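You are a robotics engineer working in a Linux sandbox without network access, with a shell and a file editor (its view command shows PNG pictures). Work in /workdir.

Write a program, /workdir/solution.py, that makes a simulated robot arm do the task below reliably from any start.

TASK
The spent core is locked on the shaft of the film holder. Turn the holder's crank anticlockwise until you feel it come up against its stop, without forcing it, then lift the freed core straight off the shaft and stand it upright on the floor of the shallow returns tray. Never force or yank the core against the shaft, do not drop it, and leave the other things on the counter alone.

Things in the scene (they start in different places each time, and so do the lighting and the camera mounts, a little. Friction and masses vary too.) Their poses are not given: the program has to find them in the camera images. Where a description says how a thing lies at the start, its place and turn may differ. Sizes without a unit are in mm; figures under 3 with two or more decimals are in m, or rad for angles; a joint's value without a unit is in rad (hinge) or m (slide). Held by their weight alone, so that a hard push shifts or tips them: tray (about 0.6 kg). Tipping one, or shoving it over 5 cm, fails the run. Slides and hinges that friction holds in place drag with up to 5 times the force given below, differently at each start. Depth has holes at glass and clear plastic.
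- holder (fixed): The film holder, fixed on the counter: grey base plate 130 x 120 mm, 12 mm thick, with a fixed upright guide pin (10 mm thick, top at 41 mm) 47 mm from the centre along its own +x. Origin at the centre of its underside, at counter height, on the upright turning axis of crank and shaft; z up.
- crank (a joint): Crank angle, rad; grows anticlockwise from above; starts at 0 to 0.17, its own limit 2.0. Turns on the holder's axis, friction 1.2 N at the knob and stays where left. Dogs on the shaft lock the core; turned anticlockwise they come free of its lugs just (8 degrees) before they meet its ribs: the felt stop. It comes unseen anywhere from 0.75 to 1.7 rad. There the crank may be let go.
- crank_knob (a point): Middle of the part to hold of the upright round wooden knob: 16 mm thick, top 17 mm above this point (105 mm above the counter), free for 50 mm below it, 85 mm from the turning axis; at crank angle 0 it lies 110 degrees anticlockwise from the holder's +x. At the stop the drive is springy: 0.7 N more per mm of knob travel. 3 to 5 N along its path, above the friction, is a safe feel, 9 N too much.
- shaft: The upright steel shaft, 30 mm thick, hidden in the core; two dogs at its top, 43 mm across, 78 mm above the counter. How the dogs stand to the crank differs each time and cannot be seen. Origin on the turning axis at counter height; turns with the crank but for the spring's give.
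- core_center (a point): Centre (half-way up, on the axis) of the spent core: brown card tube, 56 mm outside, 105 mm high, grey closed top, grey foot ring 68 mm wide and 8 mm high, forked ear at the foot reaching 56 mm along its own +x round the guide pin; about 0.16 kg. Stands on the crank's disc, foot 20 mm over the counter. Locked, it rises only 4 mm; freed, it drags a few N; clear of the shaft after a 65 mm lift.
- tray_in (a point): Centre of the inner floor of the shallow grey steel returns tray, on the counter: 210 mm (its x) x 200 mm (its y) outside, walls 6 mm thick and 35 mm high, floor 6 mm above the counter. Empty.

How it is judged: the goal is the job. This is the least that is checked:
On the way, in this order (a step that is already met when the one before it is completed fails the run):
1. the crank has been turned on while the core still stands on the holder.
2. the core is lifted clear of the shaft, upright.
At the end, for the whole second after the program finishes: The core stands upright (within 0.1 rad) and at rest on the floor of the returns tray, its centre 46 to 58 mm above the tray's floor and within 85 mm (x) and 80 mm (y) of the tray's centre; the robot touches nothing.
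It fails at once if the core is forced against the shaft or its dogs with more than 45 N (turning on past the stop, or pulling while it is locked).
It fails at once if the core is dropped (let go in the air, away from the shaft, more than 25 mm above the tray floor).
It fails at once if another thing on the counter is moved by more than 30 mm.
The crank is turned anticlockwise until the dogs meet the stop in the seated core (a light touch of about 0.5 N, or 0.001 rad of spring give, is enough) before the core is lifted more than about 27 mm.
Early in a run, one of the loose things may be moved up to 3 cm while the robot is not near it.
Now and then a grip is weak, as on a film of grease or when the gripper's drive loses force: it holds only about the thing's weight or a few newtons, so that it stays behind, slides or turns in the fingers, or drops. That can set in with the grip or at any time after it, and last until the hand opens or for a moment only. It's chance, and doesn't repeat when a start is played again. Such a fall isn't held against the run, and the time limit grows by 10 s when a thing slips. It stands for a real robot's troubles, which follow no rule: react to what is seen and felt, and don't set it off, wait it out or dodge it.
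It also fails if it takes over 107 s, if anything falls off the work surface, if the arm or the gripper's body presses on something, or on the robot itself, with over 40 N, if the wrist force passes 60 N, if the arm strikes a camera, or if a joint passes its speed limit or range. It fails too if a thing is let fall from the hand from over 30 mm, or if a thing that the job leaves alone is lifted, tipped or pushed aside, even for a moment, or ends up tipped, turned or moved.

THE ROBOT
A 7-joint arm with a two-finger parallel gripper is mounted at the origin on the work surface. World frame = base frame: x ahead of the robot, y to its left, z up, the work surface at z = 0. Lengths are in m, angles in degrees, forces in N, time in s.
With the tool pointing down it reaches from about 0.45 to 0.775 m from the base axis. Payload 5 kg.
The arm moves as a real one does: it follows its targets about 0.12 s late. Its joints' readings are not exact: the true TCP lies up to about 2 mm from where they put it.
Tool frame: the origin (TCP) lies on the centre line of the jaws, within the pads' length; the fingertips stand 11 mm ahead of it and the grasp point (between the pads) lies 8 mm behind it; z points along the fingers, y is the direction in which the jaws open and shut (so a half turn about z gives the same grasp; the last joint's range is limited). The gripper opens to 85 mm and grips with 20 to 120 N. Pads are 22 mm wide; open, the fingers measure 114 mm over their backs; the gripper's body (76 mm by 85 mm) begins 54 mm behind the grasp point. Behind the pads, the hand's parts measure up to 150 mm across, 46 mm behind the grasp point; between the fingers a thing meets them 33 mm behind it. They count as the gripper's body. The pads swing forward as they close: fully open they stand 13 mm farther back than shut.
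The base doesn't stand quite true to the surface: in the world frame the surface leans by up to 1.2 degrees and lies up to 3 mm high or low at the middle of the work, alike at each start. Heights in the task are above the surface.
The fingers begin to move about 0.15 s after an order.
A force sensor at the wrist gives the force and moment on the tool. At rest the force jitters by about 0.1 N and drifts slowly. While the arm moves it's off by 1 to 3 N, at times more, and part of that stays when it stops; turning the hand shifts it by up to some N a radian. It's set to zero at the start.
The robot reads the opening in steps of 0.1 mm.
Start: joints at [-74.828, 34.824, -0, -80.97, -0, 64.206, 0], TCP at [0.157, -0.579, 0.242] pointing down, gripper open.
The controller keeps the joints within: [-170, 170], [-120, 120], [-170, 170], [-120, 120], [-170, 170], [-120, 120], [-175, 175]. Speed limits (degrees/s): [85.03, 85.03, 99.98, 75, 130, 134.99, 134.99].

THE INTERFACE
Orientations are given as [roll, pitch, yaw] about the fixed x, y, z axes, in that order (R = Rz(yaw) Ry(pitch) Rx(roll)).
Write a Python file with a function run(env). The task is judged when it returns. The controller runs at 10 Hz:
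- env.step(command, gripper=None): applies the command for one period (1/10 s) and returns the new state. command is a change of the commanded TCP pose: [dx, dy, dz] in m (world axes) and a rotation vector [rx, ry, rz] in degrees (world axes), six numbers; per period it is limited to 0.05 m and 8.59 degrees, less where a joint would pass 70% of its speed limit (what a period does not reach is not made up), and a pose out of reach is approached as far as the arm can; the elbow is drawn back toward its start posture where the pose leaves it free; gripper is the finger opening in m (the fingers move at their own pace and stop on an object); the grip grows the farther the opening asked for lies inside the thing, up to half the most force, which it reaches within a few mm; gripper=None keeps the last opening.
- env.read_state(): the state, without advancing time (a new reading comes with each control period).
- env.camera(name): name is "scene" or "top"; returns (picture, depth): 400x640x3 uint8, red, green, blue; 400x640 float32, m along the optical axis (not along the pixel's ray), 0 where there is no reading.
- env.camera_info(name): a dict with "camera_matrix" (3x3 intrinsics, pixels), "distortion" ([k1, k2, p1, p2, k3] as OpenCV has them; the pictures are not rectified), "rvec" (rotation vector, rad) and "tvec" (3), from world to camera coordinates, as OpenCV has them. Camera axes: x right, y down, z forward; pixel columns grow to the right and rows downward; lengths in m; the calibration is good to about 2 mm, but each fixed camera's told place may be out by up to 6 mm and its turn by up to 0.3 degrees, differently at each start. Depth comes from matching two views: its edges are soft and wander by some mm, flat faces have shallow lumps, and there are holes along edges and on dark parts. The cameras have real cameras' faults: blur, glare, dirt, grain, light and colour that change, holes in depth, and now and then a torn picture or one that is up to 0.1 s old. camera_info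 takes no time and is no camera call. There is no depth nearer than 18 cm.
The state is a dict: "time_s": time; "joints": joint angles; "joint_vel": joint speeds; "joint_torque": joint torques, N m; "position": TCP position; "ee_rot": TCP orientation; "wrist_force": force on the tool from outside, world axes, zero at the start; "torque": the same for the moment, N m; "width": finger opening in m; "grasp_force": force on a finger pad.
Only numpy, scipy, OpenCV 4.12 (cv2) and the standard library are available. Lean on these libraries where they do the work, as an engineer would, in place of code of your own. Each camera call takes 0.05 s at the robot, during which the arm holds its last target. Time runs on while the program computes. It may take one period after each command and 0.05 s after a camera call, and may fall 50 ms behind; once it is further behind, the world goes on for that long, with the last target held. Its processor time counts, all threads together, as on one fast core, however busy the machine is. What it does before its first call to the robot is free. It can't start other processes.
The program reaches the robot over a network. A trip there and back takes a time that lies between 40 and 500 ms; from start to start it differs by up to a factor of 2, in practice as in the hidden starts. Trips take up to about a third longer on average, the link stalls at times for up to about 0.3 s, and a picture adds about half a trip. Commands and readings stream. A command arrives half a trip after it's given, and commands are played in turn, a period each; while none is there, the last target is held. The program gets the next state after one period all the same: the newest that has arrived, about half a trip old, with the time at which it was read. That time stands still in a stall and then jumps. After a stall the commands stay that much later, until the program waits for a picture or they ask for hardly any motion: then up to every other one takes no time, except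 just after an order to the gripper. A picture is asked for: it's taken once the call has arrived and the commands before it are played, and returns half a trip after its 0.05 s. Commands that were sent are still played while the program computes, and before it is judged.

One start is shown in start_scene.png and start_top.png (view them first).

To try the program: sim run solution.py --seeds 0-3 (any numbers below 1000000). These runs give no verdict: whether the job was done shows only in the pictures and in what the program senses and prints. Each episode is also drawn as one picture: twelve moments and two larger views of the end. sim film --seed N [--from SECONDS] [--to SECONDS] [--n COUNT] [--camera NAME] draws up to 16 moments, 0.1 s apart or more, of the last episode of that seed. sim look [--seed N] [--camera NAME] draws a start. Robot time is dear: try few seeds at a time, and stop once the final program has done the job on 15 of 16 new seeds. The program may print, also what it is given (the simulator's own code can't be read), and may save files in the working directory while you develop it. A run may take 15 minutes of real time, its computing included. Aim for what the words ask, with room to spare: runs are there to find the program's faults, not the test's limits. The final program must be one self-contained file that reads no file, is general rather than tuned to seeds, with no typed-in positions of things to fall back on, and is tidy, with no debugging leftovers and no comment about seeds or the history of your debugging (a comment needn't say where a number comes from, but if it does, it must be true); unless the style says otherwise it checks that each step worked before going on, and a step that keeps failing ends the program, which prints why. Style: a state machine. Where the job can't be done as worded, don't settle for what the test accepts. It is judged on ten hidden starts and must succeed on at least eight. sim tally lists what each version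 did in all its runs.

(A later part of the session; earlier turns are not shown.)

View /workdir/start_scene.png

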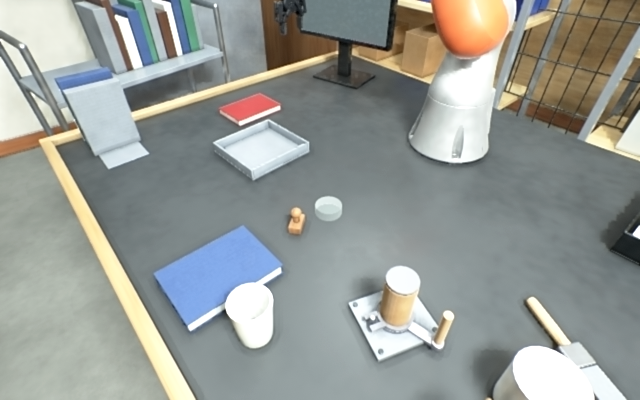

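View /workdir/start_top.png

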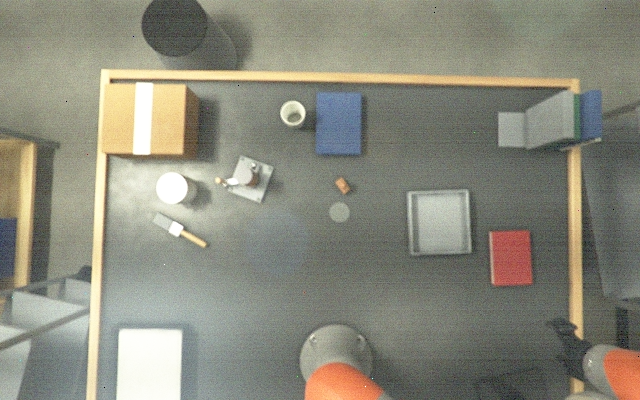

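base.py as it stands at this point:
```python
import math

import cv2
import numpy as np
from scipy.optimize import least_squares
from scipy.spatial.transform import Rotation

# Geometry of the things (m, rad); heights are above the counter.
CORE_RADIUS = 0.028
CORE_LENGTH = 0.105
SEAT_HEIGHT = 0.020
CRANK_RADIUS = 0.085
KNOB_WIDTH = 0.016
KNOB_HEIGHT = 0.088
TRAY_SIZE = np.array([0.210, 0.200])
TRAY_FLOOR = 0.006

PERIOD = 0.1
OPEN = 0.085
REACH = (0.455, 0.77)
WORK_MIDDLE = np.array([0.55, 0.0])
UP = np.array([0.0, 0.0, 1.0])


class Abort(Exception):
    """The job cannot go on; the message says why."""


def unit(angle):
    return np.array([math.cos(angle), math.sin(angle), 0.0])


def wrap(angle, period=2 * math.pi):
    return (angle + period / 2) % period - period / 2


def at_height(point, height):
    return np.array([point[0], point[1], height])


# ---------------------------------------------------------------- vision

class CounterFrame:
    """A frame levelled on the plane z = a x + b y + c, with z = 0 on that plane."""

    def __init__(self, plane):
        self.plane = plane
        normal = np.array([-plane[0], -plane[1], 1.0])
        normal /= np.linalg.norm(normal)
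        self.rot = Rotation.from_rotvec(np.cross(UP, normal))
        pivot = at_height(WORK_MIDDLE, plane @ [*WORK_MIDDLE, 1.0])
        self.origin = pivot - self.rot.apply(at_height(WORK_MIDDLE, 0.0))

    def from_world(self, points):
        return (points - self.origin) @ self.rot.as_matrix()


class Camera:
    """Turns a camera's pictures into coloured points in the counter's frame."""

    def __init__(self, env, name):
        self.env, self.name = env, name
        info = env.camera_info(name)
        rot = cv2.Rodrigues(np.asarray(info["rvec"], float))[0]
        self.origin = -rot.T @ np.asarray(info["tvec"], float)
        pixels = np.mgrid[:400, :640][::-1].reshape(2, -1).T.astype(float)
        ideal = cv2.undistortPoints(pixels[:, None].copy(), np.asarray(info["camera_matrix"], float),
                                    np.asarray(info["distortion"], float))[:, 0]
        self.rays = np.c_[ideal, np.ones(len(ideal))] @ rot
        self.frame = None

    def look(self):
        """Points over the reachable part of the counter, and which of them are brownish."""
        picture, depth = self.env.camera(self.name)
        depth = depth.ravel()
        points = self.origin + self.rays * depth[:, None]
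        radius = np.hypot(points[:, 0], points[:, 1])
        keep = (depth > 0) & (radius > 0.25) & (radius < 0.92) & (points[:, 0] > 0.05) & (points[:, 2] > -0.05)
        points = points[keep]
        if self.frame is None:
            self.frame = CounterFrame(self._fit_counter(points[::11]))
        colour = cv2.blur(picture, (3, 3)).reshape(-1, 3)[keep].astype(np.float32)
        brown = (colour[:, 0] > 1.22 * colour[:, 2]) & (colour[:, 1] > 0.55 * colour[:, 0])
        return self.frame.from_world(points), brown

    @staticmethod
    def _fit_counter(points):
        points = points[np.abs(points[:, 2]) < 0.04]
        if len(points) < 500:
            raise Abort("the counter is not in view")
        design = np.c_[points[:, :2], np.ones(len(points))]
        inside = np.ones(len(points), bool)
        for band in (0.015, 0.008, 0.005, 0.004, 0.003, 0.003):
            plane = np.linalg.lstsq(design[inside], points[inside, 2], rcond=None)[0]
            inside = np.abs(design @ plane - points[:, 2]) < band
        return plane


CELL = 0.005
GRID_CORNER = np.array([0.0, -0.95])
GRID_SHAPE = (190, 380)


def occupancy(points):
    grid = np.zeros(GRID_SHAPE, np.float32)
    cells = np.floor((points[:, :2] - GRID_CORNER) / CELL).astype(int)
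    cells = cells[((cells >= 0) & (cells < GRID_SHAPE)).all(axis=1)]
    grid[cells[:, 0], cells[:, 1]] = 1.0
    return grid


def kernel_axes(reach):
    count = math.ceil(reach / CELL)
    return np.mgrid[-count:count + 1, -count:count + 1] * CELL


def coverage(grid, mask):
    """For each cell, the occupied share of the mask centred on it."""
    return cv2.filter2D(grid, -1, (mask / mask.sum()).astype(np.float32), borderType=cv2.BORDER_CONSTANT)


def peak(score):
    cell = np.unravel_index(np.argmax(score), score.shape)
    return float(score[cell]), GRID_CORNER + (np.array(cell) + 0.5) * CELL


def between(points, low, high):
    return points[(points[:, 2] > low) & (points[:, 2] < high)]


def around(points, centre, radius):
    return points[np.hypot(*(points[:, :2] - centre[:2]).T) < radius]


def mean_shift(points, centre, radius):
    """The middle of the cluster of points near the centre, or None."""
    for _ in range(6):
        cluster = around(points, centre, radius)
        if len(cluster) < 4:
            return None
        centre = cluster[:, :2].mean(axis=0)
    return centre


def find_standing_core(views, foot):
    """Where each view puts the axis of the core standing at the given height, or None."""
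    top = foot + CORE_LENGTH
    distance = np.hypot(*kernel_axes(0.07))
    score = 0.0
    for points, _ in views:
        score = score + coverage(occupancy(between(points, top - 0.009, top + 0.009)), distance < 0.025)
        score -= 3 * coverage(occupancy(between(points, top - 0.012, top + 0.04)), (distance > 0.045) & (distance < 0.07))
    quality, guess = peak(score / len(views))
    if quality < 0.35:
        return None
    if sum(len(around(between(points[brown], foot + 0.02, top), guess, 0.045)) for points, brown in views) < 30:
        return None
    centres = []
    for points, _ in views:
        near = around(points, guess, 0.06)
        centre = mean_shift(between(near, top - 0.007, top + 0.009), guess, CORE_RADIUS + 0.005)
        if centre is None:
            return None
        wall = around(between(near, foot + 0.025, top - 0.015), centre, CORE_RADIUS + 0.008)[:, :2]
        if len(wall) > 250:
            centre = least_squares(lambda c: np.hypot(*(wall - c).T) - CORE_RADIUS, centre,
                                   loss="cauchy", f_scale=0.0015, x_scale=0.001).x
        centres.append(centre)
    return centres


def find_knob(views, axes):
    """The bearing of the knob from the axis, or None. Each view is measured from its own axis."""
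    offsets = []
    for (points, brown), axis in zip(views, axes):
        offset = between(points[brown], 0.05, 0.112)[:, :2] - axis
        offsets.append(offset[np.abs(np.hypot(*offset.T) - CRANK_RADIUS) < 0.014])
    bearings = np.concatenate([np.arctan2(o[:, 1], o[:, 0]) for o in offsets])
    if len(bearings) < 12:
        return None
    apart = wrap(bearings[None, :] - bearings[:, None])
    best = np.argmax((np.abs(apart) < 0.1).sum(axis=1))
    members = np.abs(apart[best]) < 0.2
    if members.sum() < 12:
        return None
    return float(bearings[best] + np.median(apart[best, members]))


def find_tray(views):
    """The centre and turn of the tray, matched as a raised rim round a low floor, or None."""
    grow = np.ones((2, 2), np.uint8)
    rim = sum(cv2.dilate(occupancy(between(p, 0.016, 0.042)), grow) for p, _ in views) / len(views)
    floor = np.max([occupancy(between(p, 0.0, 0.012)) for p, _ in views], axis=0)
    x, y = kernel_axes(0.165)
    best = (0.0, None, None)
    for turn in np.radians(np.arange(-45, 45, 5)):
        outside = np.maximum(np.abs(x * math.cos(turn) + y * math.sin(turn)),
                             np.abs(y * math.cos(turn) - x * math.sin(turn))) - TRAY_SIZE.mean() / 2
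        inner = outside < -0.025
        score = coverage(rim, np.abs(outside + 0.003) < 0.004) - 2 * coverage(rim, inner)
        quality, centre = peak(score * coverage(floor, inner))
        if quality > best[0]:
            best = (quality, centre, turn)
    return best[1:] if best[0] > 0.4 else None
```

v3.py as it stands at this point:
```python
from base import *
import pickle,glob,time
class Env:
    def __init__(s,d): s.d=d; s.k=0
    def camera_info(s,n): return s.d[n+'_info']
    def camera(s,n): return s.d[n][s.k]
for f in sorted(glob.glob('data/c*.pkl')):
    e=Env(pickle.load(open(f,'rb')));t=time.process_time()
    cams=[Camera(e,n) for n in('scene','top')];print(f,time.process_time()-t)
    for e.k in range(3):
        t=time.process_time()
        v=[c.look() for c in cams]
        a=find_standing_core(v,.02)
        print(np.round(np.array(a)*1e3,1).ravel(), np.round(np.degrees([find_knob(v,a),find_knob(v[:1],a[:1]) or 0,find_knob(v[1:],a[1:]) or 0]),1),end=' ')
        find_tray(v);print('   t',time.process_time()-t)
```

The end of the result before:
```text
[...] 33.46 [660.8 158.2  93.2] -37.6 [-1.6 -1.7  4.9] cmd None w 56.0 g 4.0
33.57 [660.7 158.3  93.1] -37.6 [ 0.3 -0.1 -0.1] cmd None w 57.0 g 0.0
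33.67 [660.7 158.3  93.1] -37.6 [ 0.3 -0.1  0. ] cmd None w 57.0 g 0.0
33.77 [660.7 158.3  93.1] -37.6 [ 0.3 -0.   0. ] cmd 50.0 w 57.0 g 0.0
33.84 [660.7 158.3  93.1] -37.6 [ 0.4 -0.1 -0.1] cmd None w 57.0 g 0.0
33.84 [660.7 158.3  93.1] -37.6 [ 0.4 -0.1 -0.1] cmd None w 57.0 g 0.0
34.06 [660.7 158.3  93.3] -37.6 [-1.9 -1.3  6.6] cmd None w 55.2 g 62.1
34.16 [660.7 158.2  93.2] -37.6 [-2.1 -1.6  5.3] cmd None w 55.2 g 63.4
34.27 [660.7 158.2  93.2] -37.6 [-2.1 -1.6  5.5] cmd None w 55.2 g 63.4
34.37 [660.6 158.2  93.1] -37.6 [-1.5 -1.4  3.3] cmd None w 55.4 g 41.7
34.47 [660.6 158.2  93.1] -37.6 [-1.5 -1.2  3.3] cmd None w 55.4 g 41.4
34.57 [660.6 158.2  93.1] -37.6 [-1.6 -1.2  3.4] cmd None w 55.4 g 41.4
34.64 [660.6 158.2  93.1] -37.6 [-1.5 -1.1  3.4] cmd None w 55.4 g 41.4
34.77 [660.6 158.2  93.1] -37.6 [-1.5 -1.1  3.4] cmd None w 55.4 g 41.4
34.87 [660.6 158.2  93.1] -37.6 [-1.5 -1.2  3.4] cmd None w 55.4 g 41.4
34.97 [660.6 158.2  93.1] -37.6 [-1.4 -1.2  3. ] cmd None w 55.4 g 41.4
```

```bash
cd /workdir; cat > v4.py <<'E'
from base import *
import pickle,sys
class Env:
    def __init__(s,d): s.d=d; s.k=0
    def camera_info(s,n): return s.d['info'][n]
    def camera(s,n): return s.d['pics'][s.k][2]
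tiles=[]
for f in sys.argv[1:]:
    d=pickle.load(open(f,'rb'));e=Env(d)
    cams={n:Camera(e,n) for n in('scene','top')}
    row=[]
    for e.k,(n,i,(pic,z)) in enumerate(d['pics']):
        p,b=cams[n].look()
        if n!='scene' or i==0: continue
        fr=CounterFrame(np.mean([c.frame.plane for c in cams.values()],0))
        tcp=fr.from_world(d['log'][i-1][2]['position'])
        v=cams[n].origin-tcp;v[2]=0;v/=np.linalg.norm(v);l=np.cross(UP,v)
        q=p-at_height(tcp,0);m=(abs(q@l)<.02)&(abs(q@v)<.1)
        im=np.zeros((500,300,3),'u1')
        for a,bb in zip(q[m],b[m]): cv2.circle(im,(int(150+a@v*1500),int(470-a[2]*1500)),1,(0,140,255) if bb else (200,200,200),-1)
        y=int(470-(tcp[2]-.077)*1500);cv2.line(im,(0,y),(300,y),(0,255,0));cv2.line(im,(150,0),(150,500),(0,255,0))
        row.append(im)
    tiles.append(np.hstack(row))
cv2.imwrite('a.png',np.vstack(tiles))
E
python3 v4.py logs/2_8389.pkl logs/3_9449.pkl
```

View /workdir/a.png

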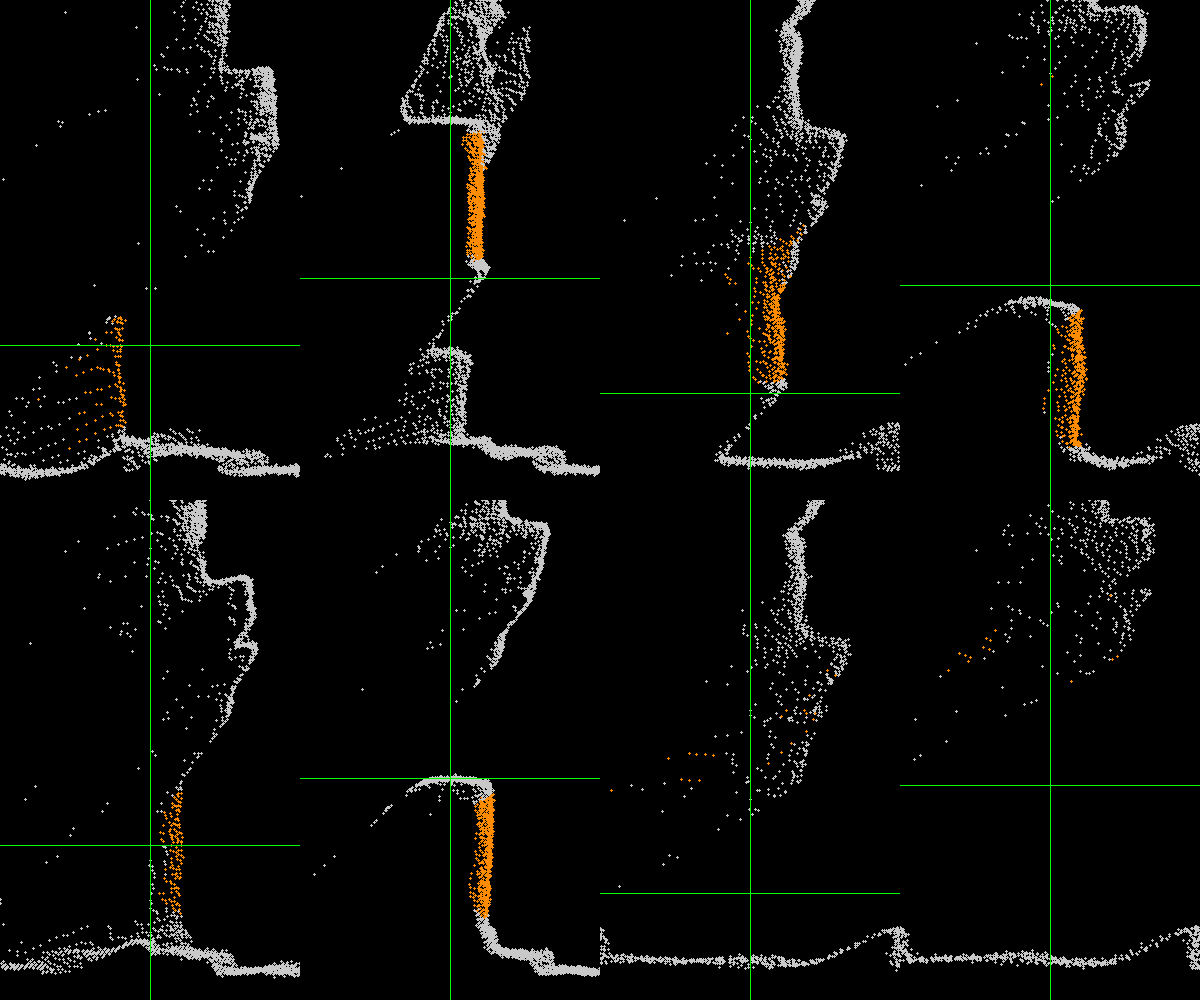

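```bash
cd /workdir; python3 - <<'E'
s=open('base.py').read()
s=s.replace('import math\n','''"""Unlocks the spent core with the holder's crank and stands it in the returns tray.

The cameras find the things to within some millimetres; touch does the rest. In
contact the command may run only a set distance ahead of the newest reading, so
that the force stays bounded however late the readings come.
"""
import math
from collections import Counter, namedtuple
''',1)
a=s.index('# Geometry'); b=s.index('class Abort')
s=s[:a]+'''# The things (m, rad, N); heights are above the counter.
CORE_RADIUS = 0.028
CORE_LENGTH = 0.105
SEAT_HEIGHT = 0.020
CRANK_RADIUS = 0.085
KNOB_WIDTH = 0.016
KNOB_HEIGHT = 0.088
KNOB_TOP = 0.105
STOP_STIFFNESS = 700.0
TRAY_SIZE = np.array([0.210, 0.200])
TRAY_FLOOR = 0.006

# The robot.
PERIOD = 0.1
OPEN = 0.085
REACH = (0.45, 0.76)
WORK_MIDDLE = np.array([0.55, 0.0])
UP = np.array([0.0, 0.0, 1.0])

# How the job is done.
GRIP_DEPTH = 0.028        # TCP below the core's top
GRIP_OPENING = 0.050
KNOB_OPENING = 0.022      # the pads hold the knob loosely, so that it cannot bind
FREE_TRAVEL = 0.040       # the knob goes at least this far before the stop can come
STOP_FELT = 3.2           # force above the crank's friction that counts as the stop
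STOP_LIMIT = 4.5          # force above the friction that the command may ask for
PULL_LIMIT = 15.0
CARRY_HEIGHT = KNOB_TOP + 0.023   # of the core's foot
TRAVEL_HEIGHT = 0.22
MOST_TRIES = 4


'''+s[b:]
s=s.replace('''class Camera:
''','''View = namedtuple("View", "points brown eye")


class Camera:
''')
a=s.index('        colour = cv2.blur'); b=s.index('    @staticmethod')
s=s[:a]+'''        points = self.frame.from_world(points)
        colour = cv2.blur(picture, (3, 3)).reshape(-1, 3)[keep].astype(np.float32)
        counter = colour[::11][np.abs(points[::11, 2]) < 0.004]
        if len(counter):
            colour /= np.median(counter, axis=0) + 1.0
        brown = (colour[:, 0] > 1.25 * colour[:, 2]) & (colour[:, 1] > 0.5 * colour[:, 0])
        return View(points, points[brown], self.frame.from_world(self.origin))

'''+s[b:]
s=s.replace("Points over the reachable part of the counter, and which of them are brownish.","Points over the reachable counter, and those that are brown against the counter's grey.")
a=s.index('def find_standing_core'); b=s.index('def find_tray')
s=s[:a]+'''def sight_line(view, point):
    """The level direction from the camera to the point."""
    line = point[:2] - view.eye[:2]
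    return line / np.linalg.norm(line)


def find_standing_core(views, foot):
    """Where each view puts the axis of the core standing at the given height, or None."""
    top = foot + CORE_LENGTH
    distance = np.hypot(*kernel_axes(0.07))
    score = 0.0
    for view in views:
        lid = occupancy(between(view.points, top - 0.009, top + 0.009))
        tall = occupancy(between(view.points, top - 0.012, top + 0.04))
        score += coverage(lid, distance < 0.025) - 3 * coverage(tall, (distance > 0.045) & (distance < 0.07))
    walls = occupancy(np.vstack([between(view.brown, foot + 0.03, top - 0.01) for view in views]))
    quality, guess = peak(score / len(views) * (coverage(walls, distance < 0.04) > 0.04))
    if quality < 0.3:
        return None
    centres = []
    for view in views:
        near = around(view.points, guess, 0.06)
        centre = mean_shift(between(near, top - 0.007, top + 0.009), guess, CORE_RADIUS + 0.005)
        if centre is None:
            return None
        wall = around(between(near, foot + 0.025, top - 0.015), centre, CORE_RADIUS + 0.008)[:, :2]
        if len(wall) > 250:
            centre = least_squares(lambda c: np.hypot(*(wall - c).T) - CORE_RADIUS, centre,
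                                   loss="cauchy", f_scale=0.0015, x_scale=0.001).x
        centres.append(centre)
    return centres


def find_core_foot(view, axis):
    """The height of the foot of an upright core on the given axis, from its brown wall, or None."""
    line = sight_line(view, axis)
    offset = view.brown[:, :2] - axis[:2]
    facing = (np.abs(offset @ [-line[1], line[0]]) < 0.024) & (np.abs(offset @ line + 0.024) < 0.022)
    heights = np.sort(view.brown[facing, 2])
    dense = np.searchsorted(heights, heights + 0.005) - np.searchsorted(heights, heights - 0.005)
    if len(heights) < 60:
        return None
    wall = heights[dense > 0.4 * np.median(dense)]
    # The grey foot ring and the blur at its edge lie below the lowest brown points.
    return float(np.percentile(wall, 1)) - 0.011


def find_knob(views, axes):
    """The bearing of the knob from the axis, or None. Each view is measured from its own axis."""
    bearings = []
    for view, axis in zip(views, axes):
        offset = between(view.brown, 0.05, KNOB_TOP + 0.007)[:, :2] - axis
        offset += KNOB_WIDTH / 4 * sight_line(view, axis)    # from the near side to the middle
        offset = offset[np.abs(np.hypot(*offset.T) - CRANK_RADIUS) < 0.014]
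        bearings.extend(np.arctan2(offset[:, 1], offset[:, 0]))
    if len(bearings) < 12:
        return None
    apart = wrap(np.subtract.outer(bearings, bearings))
    best = np.argmax((np.abs(apart) < 0.1).sum(axis=0))
    members = np.abs(apart[:, best]) < 0.2
    if members.sum() < 12:
        return None
    return float(bearings[best] + np.median(apart[members, best]))


'''+s[b:]
s=s.replace("occupancy(between(p, 0.016, 0.042)), grow) for p, _ in views","occupancy(between(v.points, 0.016, 0.042)), grow) for v in views").replace("occupancy(between(p, 0.0, 0.012)) for p, _ in views","occupancy(between(v.points, 0.0, 0.012)) for v in views")
s=s.replace("return best[1:] if best[0] > 0.4 else None","return Tray(*best[1:]) if best[0] > 0.4 else None").replace('View = namedtuple("View", "points brown eye")','View = namedtuple("View", "points brown eye")\nTray = namedtuple("Tray", "centre turn")')
open('base.py','w').write(s)
E
cat > job.py <<'E'


# ---------------------------------------------------------------- the job

class Job:
    """The state machine: each state is a method that returns the next state, or None when done."""

    def __init__(self, env):
        self.env = env
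        self.scene, self.top = Camera(env, "scene"), Camera(env, "top")
        self.arm = None
        self.home = None
        self.tray = None
        self.axis = None            # of the holder
        self.first_bearing = None   # of the knob, before any turning
        self.knob_bearing = None
        self.crank_forces = []      # (knob travel, pad force, wrist force) while turning
        self.core_foot = None       # where the core stands before it is grasped
        self.on_shaft = True
        self.hang = None            # TCP above the held core's foot
        self.firm_grip = 0.0
        self.free_force = None      # wrist reading with the hand empty
        self.trouble = ""

    def run(self):
        state, visits = self.survey, Counter()
        while state is not None:
            visits[state.__name__] += 1
            if visits[state.__name__] > MOST_TRIES:
                raise Abort(f"{state.__name__} keeps failing: {self.trouble}")
            state = state()

    def retry(self, state, trouble):
        print(f"{trouble}; going on with {state.__name__}")
        self.trouble = trouble
        return state

    # ---- helpers

    def look(self):
        return [self.scene.look(), self.top.look()]

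    def rise(self, height):
        self.arm.glide(at_height(self.arm.target, max(height, self.arm.target[2])))

    def clear_view(self):
        self.rise(TRAVEL_HEIGHT)
        self.arm.move(*self.home)

    def crank_yaw(self, bearing):
        """The yaw that sets the jaws along the knob's path and spares the last joint all the way."""
        middle = self.first_bearing + 0.85
        outward = bearing_of(self.axis)
        return outward + wrap(middle - outward, math.pi) + bearing - middle

    def on_crank(self, bearing, height=KNOB_HEIGHT - 0.008):
        return self.axis + CRANK_RADIUS * unit(bearing) + height * UP, hand_down(self.crank_yaw(bearing))

    def holding(self):
        return abs(self.arm.width - 2 * CORE_RADIUS) < 0.004

    def grip_firm(self):
        return self.holding() and self.arm.grip > max(15.0, 0.7 * self.firm_grip)

    def in_tray(self, point):
        along = unit(self.tray.turn)[:2]
        offset = point[:2] - self.tray.centre
        return max(abs(offset @ along), abs(offset @ [-along[1], along[0]])) < 0.065

    def centre_on_core(self, first_opening):
        """Closes until a pad touches the core and centres the jaws on it; tells whether it is there."""
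        arm = self.arm
        jaw = arm.target_rot.apply([0.0, 1.0, 0.0])
        self.free_force = arm.mean_force(2)
        arm.step(opening=first_opening)
        deadline = arm.time + 10.0
        free_width = arm.width
        while arm.grip < 0.15 and abs((arm.force - self.free_force) @ jaw) < 1.0:
            if arm.width < 2 * CORE_RADIUS - 0.0005 or arm.time > deadline:
                return False
            free_width = arm.width
            room = arm.opening - max(arm.width - 0.004, 2 * CORE_RADIUS - 0.001)
            arm.step(opening=arm.opening - advance(room, 0.008))
        touch_width = min((free_width + arm.width) / 2, arm.width + 0.001)
        push = arm.force - self.free_force
        arm.step(opening=touch_width - 0.001)
        side = np.sign((push + arm.force - self.free_force) @ jaw)
        arm.step(arm.target + side * max(touch_width / 2 - CORE_RADIUS, 0.0) * jaw)
        return True

    def measure_hang(self):
        """Looks whether the core has slid down in the fingers."""
        foot = find_core_foot(self.scene.look(), self.arm.target)
        if foot is not None and 0.004 < self.arm.target[2] - foot - self.hang < 0.045:
            self.hang = self.arm.target[2] - foot
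            print("the core has slid down in the fingers")

    def lower_onto(self, floor):
        """Lowers the held core until it is felt to stand; tells whether it was."""
        arm = self.arm
        self.measure_hang()
        arm.move(at_height(arm.target, min(arm.target[2], floor + self.hang + 0.007)), speed=0.08)
        rest = arm.mean_force(2)
        lowest = floor + CORE_LENGTH - GRIP_DEPTH - 0.009
        deadline = arm.time + 20.0
        while (arm.force - rest)[2] < 3.0:
            if arm.tcp[2] < lowest or arm.time > deadline or not self.holding():
                return False
            arm.step(arm.target - advance(arm.target[2] - arm.tcp[2] + 0.001, 0.006) * UP)
        return True

    # ---- states

    def survey(self):
        views = self.look()
        if self.arm is None:
            self.arm = Arm(self.env, CounterFrame((self.scene.frame.plane + self.top.frame.plane) / 2))
            self.home = self.arm.target, self.arm.target_rot
        axes = find_standing_core(views, SEAT_HEIGHT)
        if axes is None:
            return self.retry(self.survey, "the core is not seen on the holder")
        self.knob_bearing = find_knob(views, axes)
        if self.knob_bearing is None:
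            return self.retry(self.survey, "the knob is not seen")
        self.tray = find_tray(views)
        if self.tray is None:
            return self.retry(self.survey, "the tray is not seen")
        if self.first_bearing is None:
            self.first_bearing = self.knob_bearing
        self.knob_bearing = self.first_bearing + wrap(self.knob_bearing - self.first_bearing)
        self.axis = at_height(np.mean(axes, axis=0), 0.0)
        return self.feel_axis

    def feel_axis(self):
        """Finds the turning axis exactly by touching the core from two directions."""
        arm = self.arm
        yaw = self.crank_yaw(self.first_bearing)
        top = SEAT_HEIGHT + CORE_LENGTH
        arm.glide(at_height(self.axis, top + 0.04), hand_down(yaw + math.pi / 2), opening=OPEN)
        arm.move(at_height(self.axis, top - GRIP_DEPTH), speed=0.12)
        found = self.centre_on_core(0.078)
        if found:
            arm.step(opening=OPEN)
            arm.move(arm.target, hand_down(yaw))
            found = self.centre_on_core(0.078)
        arm.set_opening(OPEN)
        if not found:
            self.clear_view()
            return self.retry(self.survey, "the core is not felt where it was seen")
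        self.axis = at_height(arm.target, 0.0)
        self.core_foot = at_height(self.axis, SEAT_HEIGHT)
        return self.take_knob

    def take_knob(self):
        arm = self.arm
        self.rise(SEAT_HEIGHT + CORE_LENGTH + 0.03)
        arm.glide(*self.on_crank(self.knob_bearing, arm.target[2]))
        arm.step(opening=0.05)
        arm.move(*self.on_crank(self.knob_bearing), speed=0.12)
        # A little ahead of the knob, so that closing cannot turn the crank backward.
        self.knob_bearing += 0.002 / CRANK_RADIUS
        arm.step(*self.on_crank(self.knob_bearing))
        self.free_force = arm.mean_force(2)
        arm.set_opening(KNOB_OPENING)
        return self.turn_crank

    def turn_crank(self):
        """Turns until the force has risen above the friction felt on the stretch just behind."""
        arm = self.arm
        touched = (self.knob_bearing - self.first_bearing) * CRANK_RADIUS
        slack = touched
        deadline = arm.time + 45.0
        firm_readings = 0
        fresh = True
        while firm_readings < 2:
            bearing = self.knob_bearing + wrap(bearing_of(arm.tcp - self.axis) - self.knob_bearing)
            travel = (bearing - self.first_bearing) * CRANK_RADIUS
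            # The grasp force is the mean of both pads, and only one of them pushes.
            force = np.array([2 * arm.grip, (self.free_force - arm.force) @ unit(bearing + math.pi / 2)])
            behind = [f for s, *f in self.crank_forces if max(0.015, travel - 0.04) < s < travel - 0.012]
            rise = 0.0
            if behind and travel > FREE_TRAVEL:
                pad_rise, wrist_rise = force - np.median(behind, axis=0)
                rise = max(pad_rise, wrist_rise - 1.5, 0.0)
            if fresh:
                firm_readings = firm_readings + 1 if rise > STOP_FELT else 0
                if force[0] > 0.3 or force[1] > 3.0:
                    touched = travel
                    self.crank_forces.append((travel, *force))
            if rise < 0.5:
                slack = travel
            if travel - touched > 0.02 or force.max() > 16.0:
                self.leave_knob(travel - 0.008)
                self.clear_view()
                return self.retry(self.survey, "the knob is not felt as it should be")
            if travel > 1.95 * CRANK_RADIUS or arm.time > deadline:
                self.leave_knob(travel)
                raise Abort("no stop is felt within the crank's range")
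            allowed = max(travel + (STOP_LIMIT - rise) / STOP_STIFFNESS, FREE_TRAVEL)
            room = allowed - (self.knob_bearing - self.first_bearing) * CRANK_RADIUS
            self.knob_bearing += advance(room, 0.016) / CRANK_RADIUS
            fresh = arm.step(*self.on_crank(self.knob_bearing))
        print(f"stop felt after {slack / CRANK_RADIUS:.2f} rad")
        self.leave_knob(max(slack, travel - 0.008) - (KNOB_OPENING - KNOB_WIDTH))
        return self.grasp

    def leave_knob(self, travel):
        """Backs off along the knob's path, which unloads the drive, then lets go and rises."""
        bearing = self.first_bearing + travel / CRANK_RADIUS
        for between_bearing in np.linspace(self.knob_bearing, bearing, 8)[1:]:
            self.arm.step(*self.on_crank(between_bearing))
        self.knob_bearing = bearing
        self.arm.set_opening(0.04)
        self.rise(SEAT_HEIGHT + CORE_LENGTH + 0.03)

    def grasp(self):
        arm = self.arm
        top = self.core_foot[2] + CORE_LENGTH
        self.rise(top + 0.03)
        arm.move(at_height(self.core_foot, arm.target[2]), opening=OPEN)
        tray = find_tray(self.look())
        if tray is not None and np.linalg.norm(tray.centre - self.tray.centre) < 0.06:
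            self.tray = tray
        arm.move(at_height(self.core_foot, top - GRIP_DEPTH), speed=0.12)
        if not self.centre_on_core(0.066 if self.on_shaft else 0.078):
            return self.retry(self.recover, "the core is not felt between the fingers")
        arm.settle()
        arm.step(opening=GRIP_OPENING)
        self.firm_grip, steady = 0.0, 0
        deadline = arm.time + 2.0
        while steady < 3 and arm.time < deadline:
            arm.step()
            self.firm_grip = max(self.firm_grip, arm.grip)
            steady = steady + 1 if self.grip_firm() else 0
        if not self.grip_firm():
            return self.retry(self.recover, "the grip on the core is weak")
        self.hang = CORE_LENGTH - GRIP_DEPTH
        return self.lift

    def lift(self):
        """Straight up: slowly while the dogs could still catch, then faster."""
        arm = self.arm
        start = arm.target[2]
        deadline = arm.time + 20.0
        while (foot := arm.tcp[2] - self.hang) < SEAT_HEIGHT + 0.068:
            lifted = arm.tcp[2] - start
            load = arm.force - self.free_force
            if not self.holding():
                return self.retry(self.recover, "the core has slipped from the fingers")
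            if load[2] < -PULL_LIMIT and lifted < 0.008 and self.on_shaft:
                arm.move(at_height(arm.target, start))
                arm.set_opening(OPEN)
                return self.retry(self.take_knob, "the core is still locked")
            if load[2] < -PULL_LIMIT or np.hypot(*load[:2]) > PULL_LIMIT or arm.time > deadline:
                return self.retry(self.put_back, "the core binds")
            if not self.grip_firm() and foot < SEAT_HEIGHT + 0.045:
                return self.retry(self.put_back, "the grip has weakened")
            lead = np.interp(lifted, [0.006, 0.008, 0.014, 0.020], [0.001, 0.003, 0.004, 0.016])
            allowed = max(lifted + lead, 0.003)
            arm.step(arm.target + advance(allowed - (arm.target[2] - start), 0.035) * UP)
        arm.move(at_height(arm.target, CARRY_HEIGHT + self.hang))
        return self.carry

    def put_back(self):
        self.arm.settle()
        if self.arm.target[2] - self.hang > self.core_foot[2] + 0.012:
            self.lower_onto(self.core_foot[2] + 0.008)
        return self.recover

    def carry(self):
        arm = self.arm
        self.measure_hang()
        if CARRY_HEIGHT + self.hang > arm.target[2] + 0.001:
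            self.rise(CARRY_HEIGHT + self.hang)
        if self.holding():
            radius = np.clip(np.linalg.norm(self.tray.centre), *REACH)
            spot = radius * unit(bearing_of(self.tray.centre))
            arm.glide(at_height(spot, arm.target[2]))
        if self.holding():
            arm.move(at_height(arm.target, TRAY_FLOOR + self.hang + 0.045))
        if not self.holding():
            return self.retry(self.recover, "the core has slipped from the fingers")
        return self.set_down

    def set_down(self):
        arm = self.arm
        if not self.lower_onto(TRAY_FLOOR) and self.holding():
            foot = find_core_foot(self.scene.look(), arm.target)
            if foot is None or foot > TRAY_FLOOR + 0.015:
                raise Abort("the tray's floor is not felt under the core")
        arm.set_opening(OPEN)
        self.rise(TRAVEL_HEIGHT)
        arm.settle()
        return self.check

    def check(self):
        axes = find_standing_core([self.scene.look()], TRAY_FLOOR)
        if axes is None or not self.in_tray(axes[0]):
            return self.retry(self.recover, "the core is not seen standing in the tray")
        print("the core stands in the tray")
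        return None

    def recover(self):
        """Lets go, finds the core again and takes up the job from there."""
        arm = self.arm
        arm.set_opening(OPEN)
        self.rise(TRAVEL_HEIGHT)
        arm.settle()
        foot = find_core_foot(self.scene.look(), self.axis)
        self.on_shaft = foot is not None and SEAT_HEIGHT - 0.01 < foot < SEAT_HEIGHT + 0.065
        if self.on_shaft:
            self.core_foot = at_height(self.axis, foot if foot > SEAT_HEIGHT + 0.004 else SEAT_HEIGHT)
            return self.grasp
        self.clear_view()
        views = self.look()
        self.tray = find_tray(views) or self.tray
        axes = find_standing_core(views, TRAY_FLOOR / 2)
        if axes is None:
            return self.retry(self.recover, "the core is not seen standing anywhere")
        self.core_foot = at_height(np.mean(axes, axis=0), TRAY_FLOOR / 2)
        if self.in_tray(self.core_foot):
            print("the core stands in the tray")
            return None
        return self.grasp


def run(env):
    try:
        Job(env).run()
    except Abort as reason:
        print(f"stopped: {reason}")
E
python3 - <<'E'
s=open('/workdir/base.py').read()
s=s.replace('''def wrap(''','''def bearing_of(point):
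    return math.atan2(point[1], point[0])


def wrap(''')
open('/workdir/base.py','w').write(s)
s=open('/workdir/log.py').read()
s=s.replace("_run=run","""def _wrap(n):
    f=getattr(Job,n)
    def g(self):
        print('  [%s %.1f]'%(n,self.arm.time if self.arm else 0),end=''); return f(self)
    g.__name__=n; setattr(Job,n,g)
for n in 'survey feel_axis take_knob turn_crank grasp lift put_back carry set_down check recover'.split(): _wrap(n)
_ff=find_core_foot
def find_core_foot(v,a):
    r=_ff(v,a); print(' (foot',r and round(r*1e3,1),'exp',round(a[2]*1e3-77,1),')',end=''); return r
_run=run""")
open('/workdir/log.py','w').write(s)
E
cat > v3.py <<'E'
from base import *
import pickle,glob,time
class Env:
    def __init__(s,d): s.d=d; s.k=0
    def camera_info(s,n): return s.d[n+'_info']
    def camera(s,n): return s.d[n][s.k]
for f in sorted(glob.glob('data/c*.pkl')):
    e=Env(pickle.load(open(f,'rb')))
    cams=[Camera(e,n) for n in('scene','top')]
    for e.k in range(2):
        v=[c.look() for c in cams]
        a=find_standing_core(v,.02)
        print(np.round(np.array(a)*1e3,1).ravel(), np.round(np.degrees([find_knob(v,a),find_knob(v[:1],a[:1]) or 0,find_knob(v[1:],a[1:]) or 0]),1),round(find_core_foot(v[0],np.mean(a,0)),4),find_standing_core(v[:1],.02),find_standing_core(v,.003))
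E
python3 v3.py
```

```text
[ 629.3 -332.1  626.1 -332.2] [121.1 121.4 120. ] 0.0176 [array([ 0.62930668, -0.33212195])] [array([0.58511126, 0.57567699]), array([0.58690258, 0.58439193])]
[ 628.6 -330.7  626.1 -332.2] [120.1 120.3 119.6] 0.0173 [array([ 0.62859106, -0.33069736])] [array([0.57875381, 0.58035285]), array([0.59009646, 0.57109818])]
[593.7 178.9 597.8 176.6] [98.1 98.3 95. ] 0.018 [array([0.59367717, 0.17888505])] [array([0.57114226, 0.5439724 ]), array([0.57396551, 0.54219211])]
[593.8 179.6 598.  175.1] [98.6 98.8  0. ] 0.0177 [array([0.59379356, 0.17964132])] [array([0.56963905, 0.54307301]), array([0.56934046, 0.53843949])]
[525.1 231.6 535.7 232.7] [86.2 86.3 85.4] 0.0202 [array([0.52513125, 0.23163172])] None
[526.3 231.5 537.2 232.8] [86.6 86.6 86.8] 0.0191 [array([0.52627868, 0.23151254])] None
[ 631.5 -280.2  622.9 -268.6] [127.  127.5 126.2] 0.0176 [array([ 0.63146676, -0.28023395])] [array([0.56762415, 0.55248718]), array([0.57011925, 0.54999472])]
[ 630.9 -280.4  623.8 -268.4] [127.9 127.8 128.5] 0.0171 [array([ 0.63092308, -0.2804462 ])] [array([0.56954681, 0.54494292]), array([0.56192713, 0.55497775])]
[ 609.3 -305.1  599.2 -301.7] [112.7 114.  105.8] 0.0166 [array([ 0.60928843, -0.30506797])] [array([0.53923434, 0.52558467]), array([0.5449556 , 0.52361457])]
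[ 608.8 -306.4  600.4 -301.8] [111.5 113.1 107.2] 0.0171 [array([ 0.60875385, -0.30640123])] [array([0.53850154, 0.52452019]), array([0.54631516, 0.5250253 ])]
[658.5 156.6 655.5 154.4] [97.2 97.6 93.6] 0.0198 [array([0.65848516, 0.15657791])] [array([0.57244392, 0.53677747]), array([0.58330112, 0.5324915 ])]
[658.3 156.3 654.8 152.5] [97.7 97.9 95.9] 0.0204 [array([0.65829115, 0.15630271])] [array([0.56449805, 0.54150187]), array([0.57914901, 0.52807313])]
```

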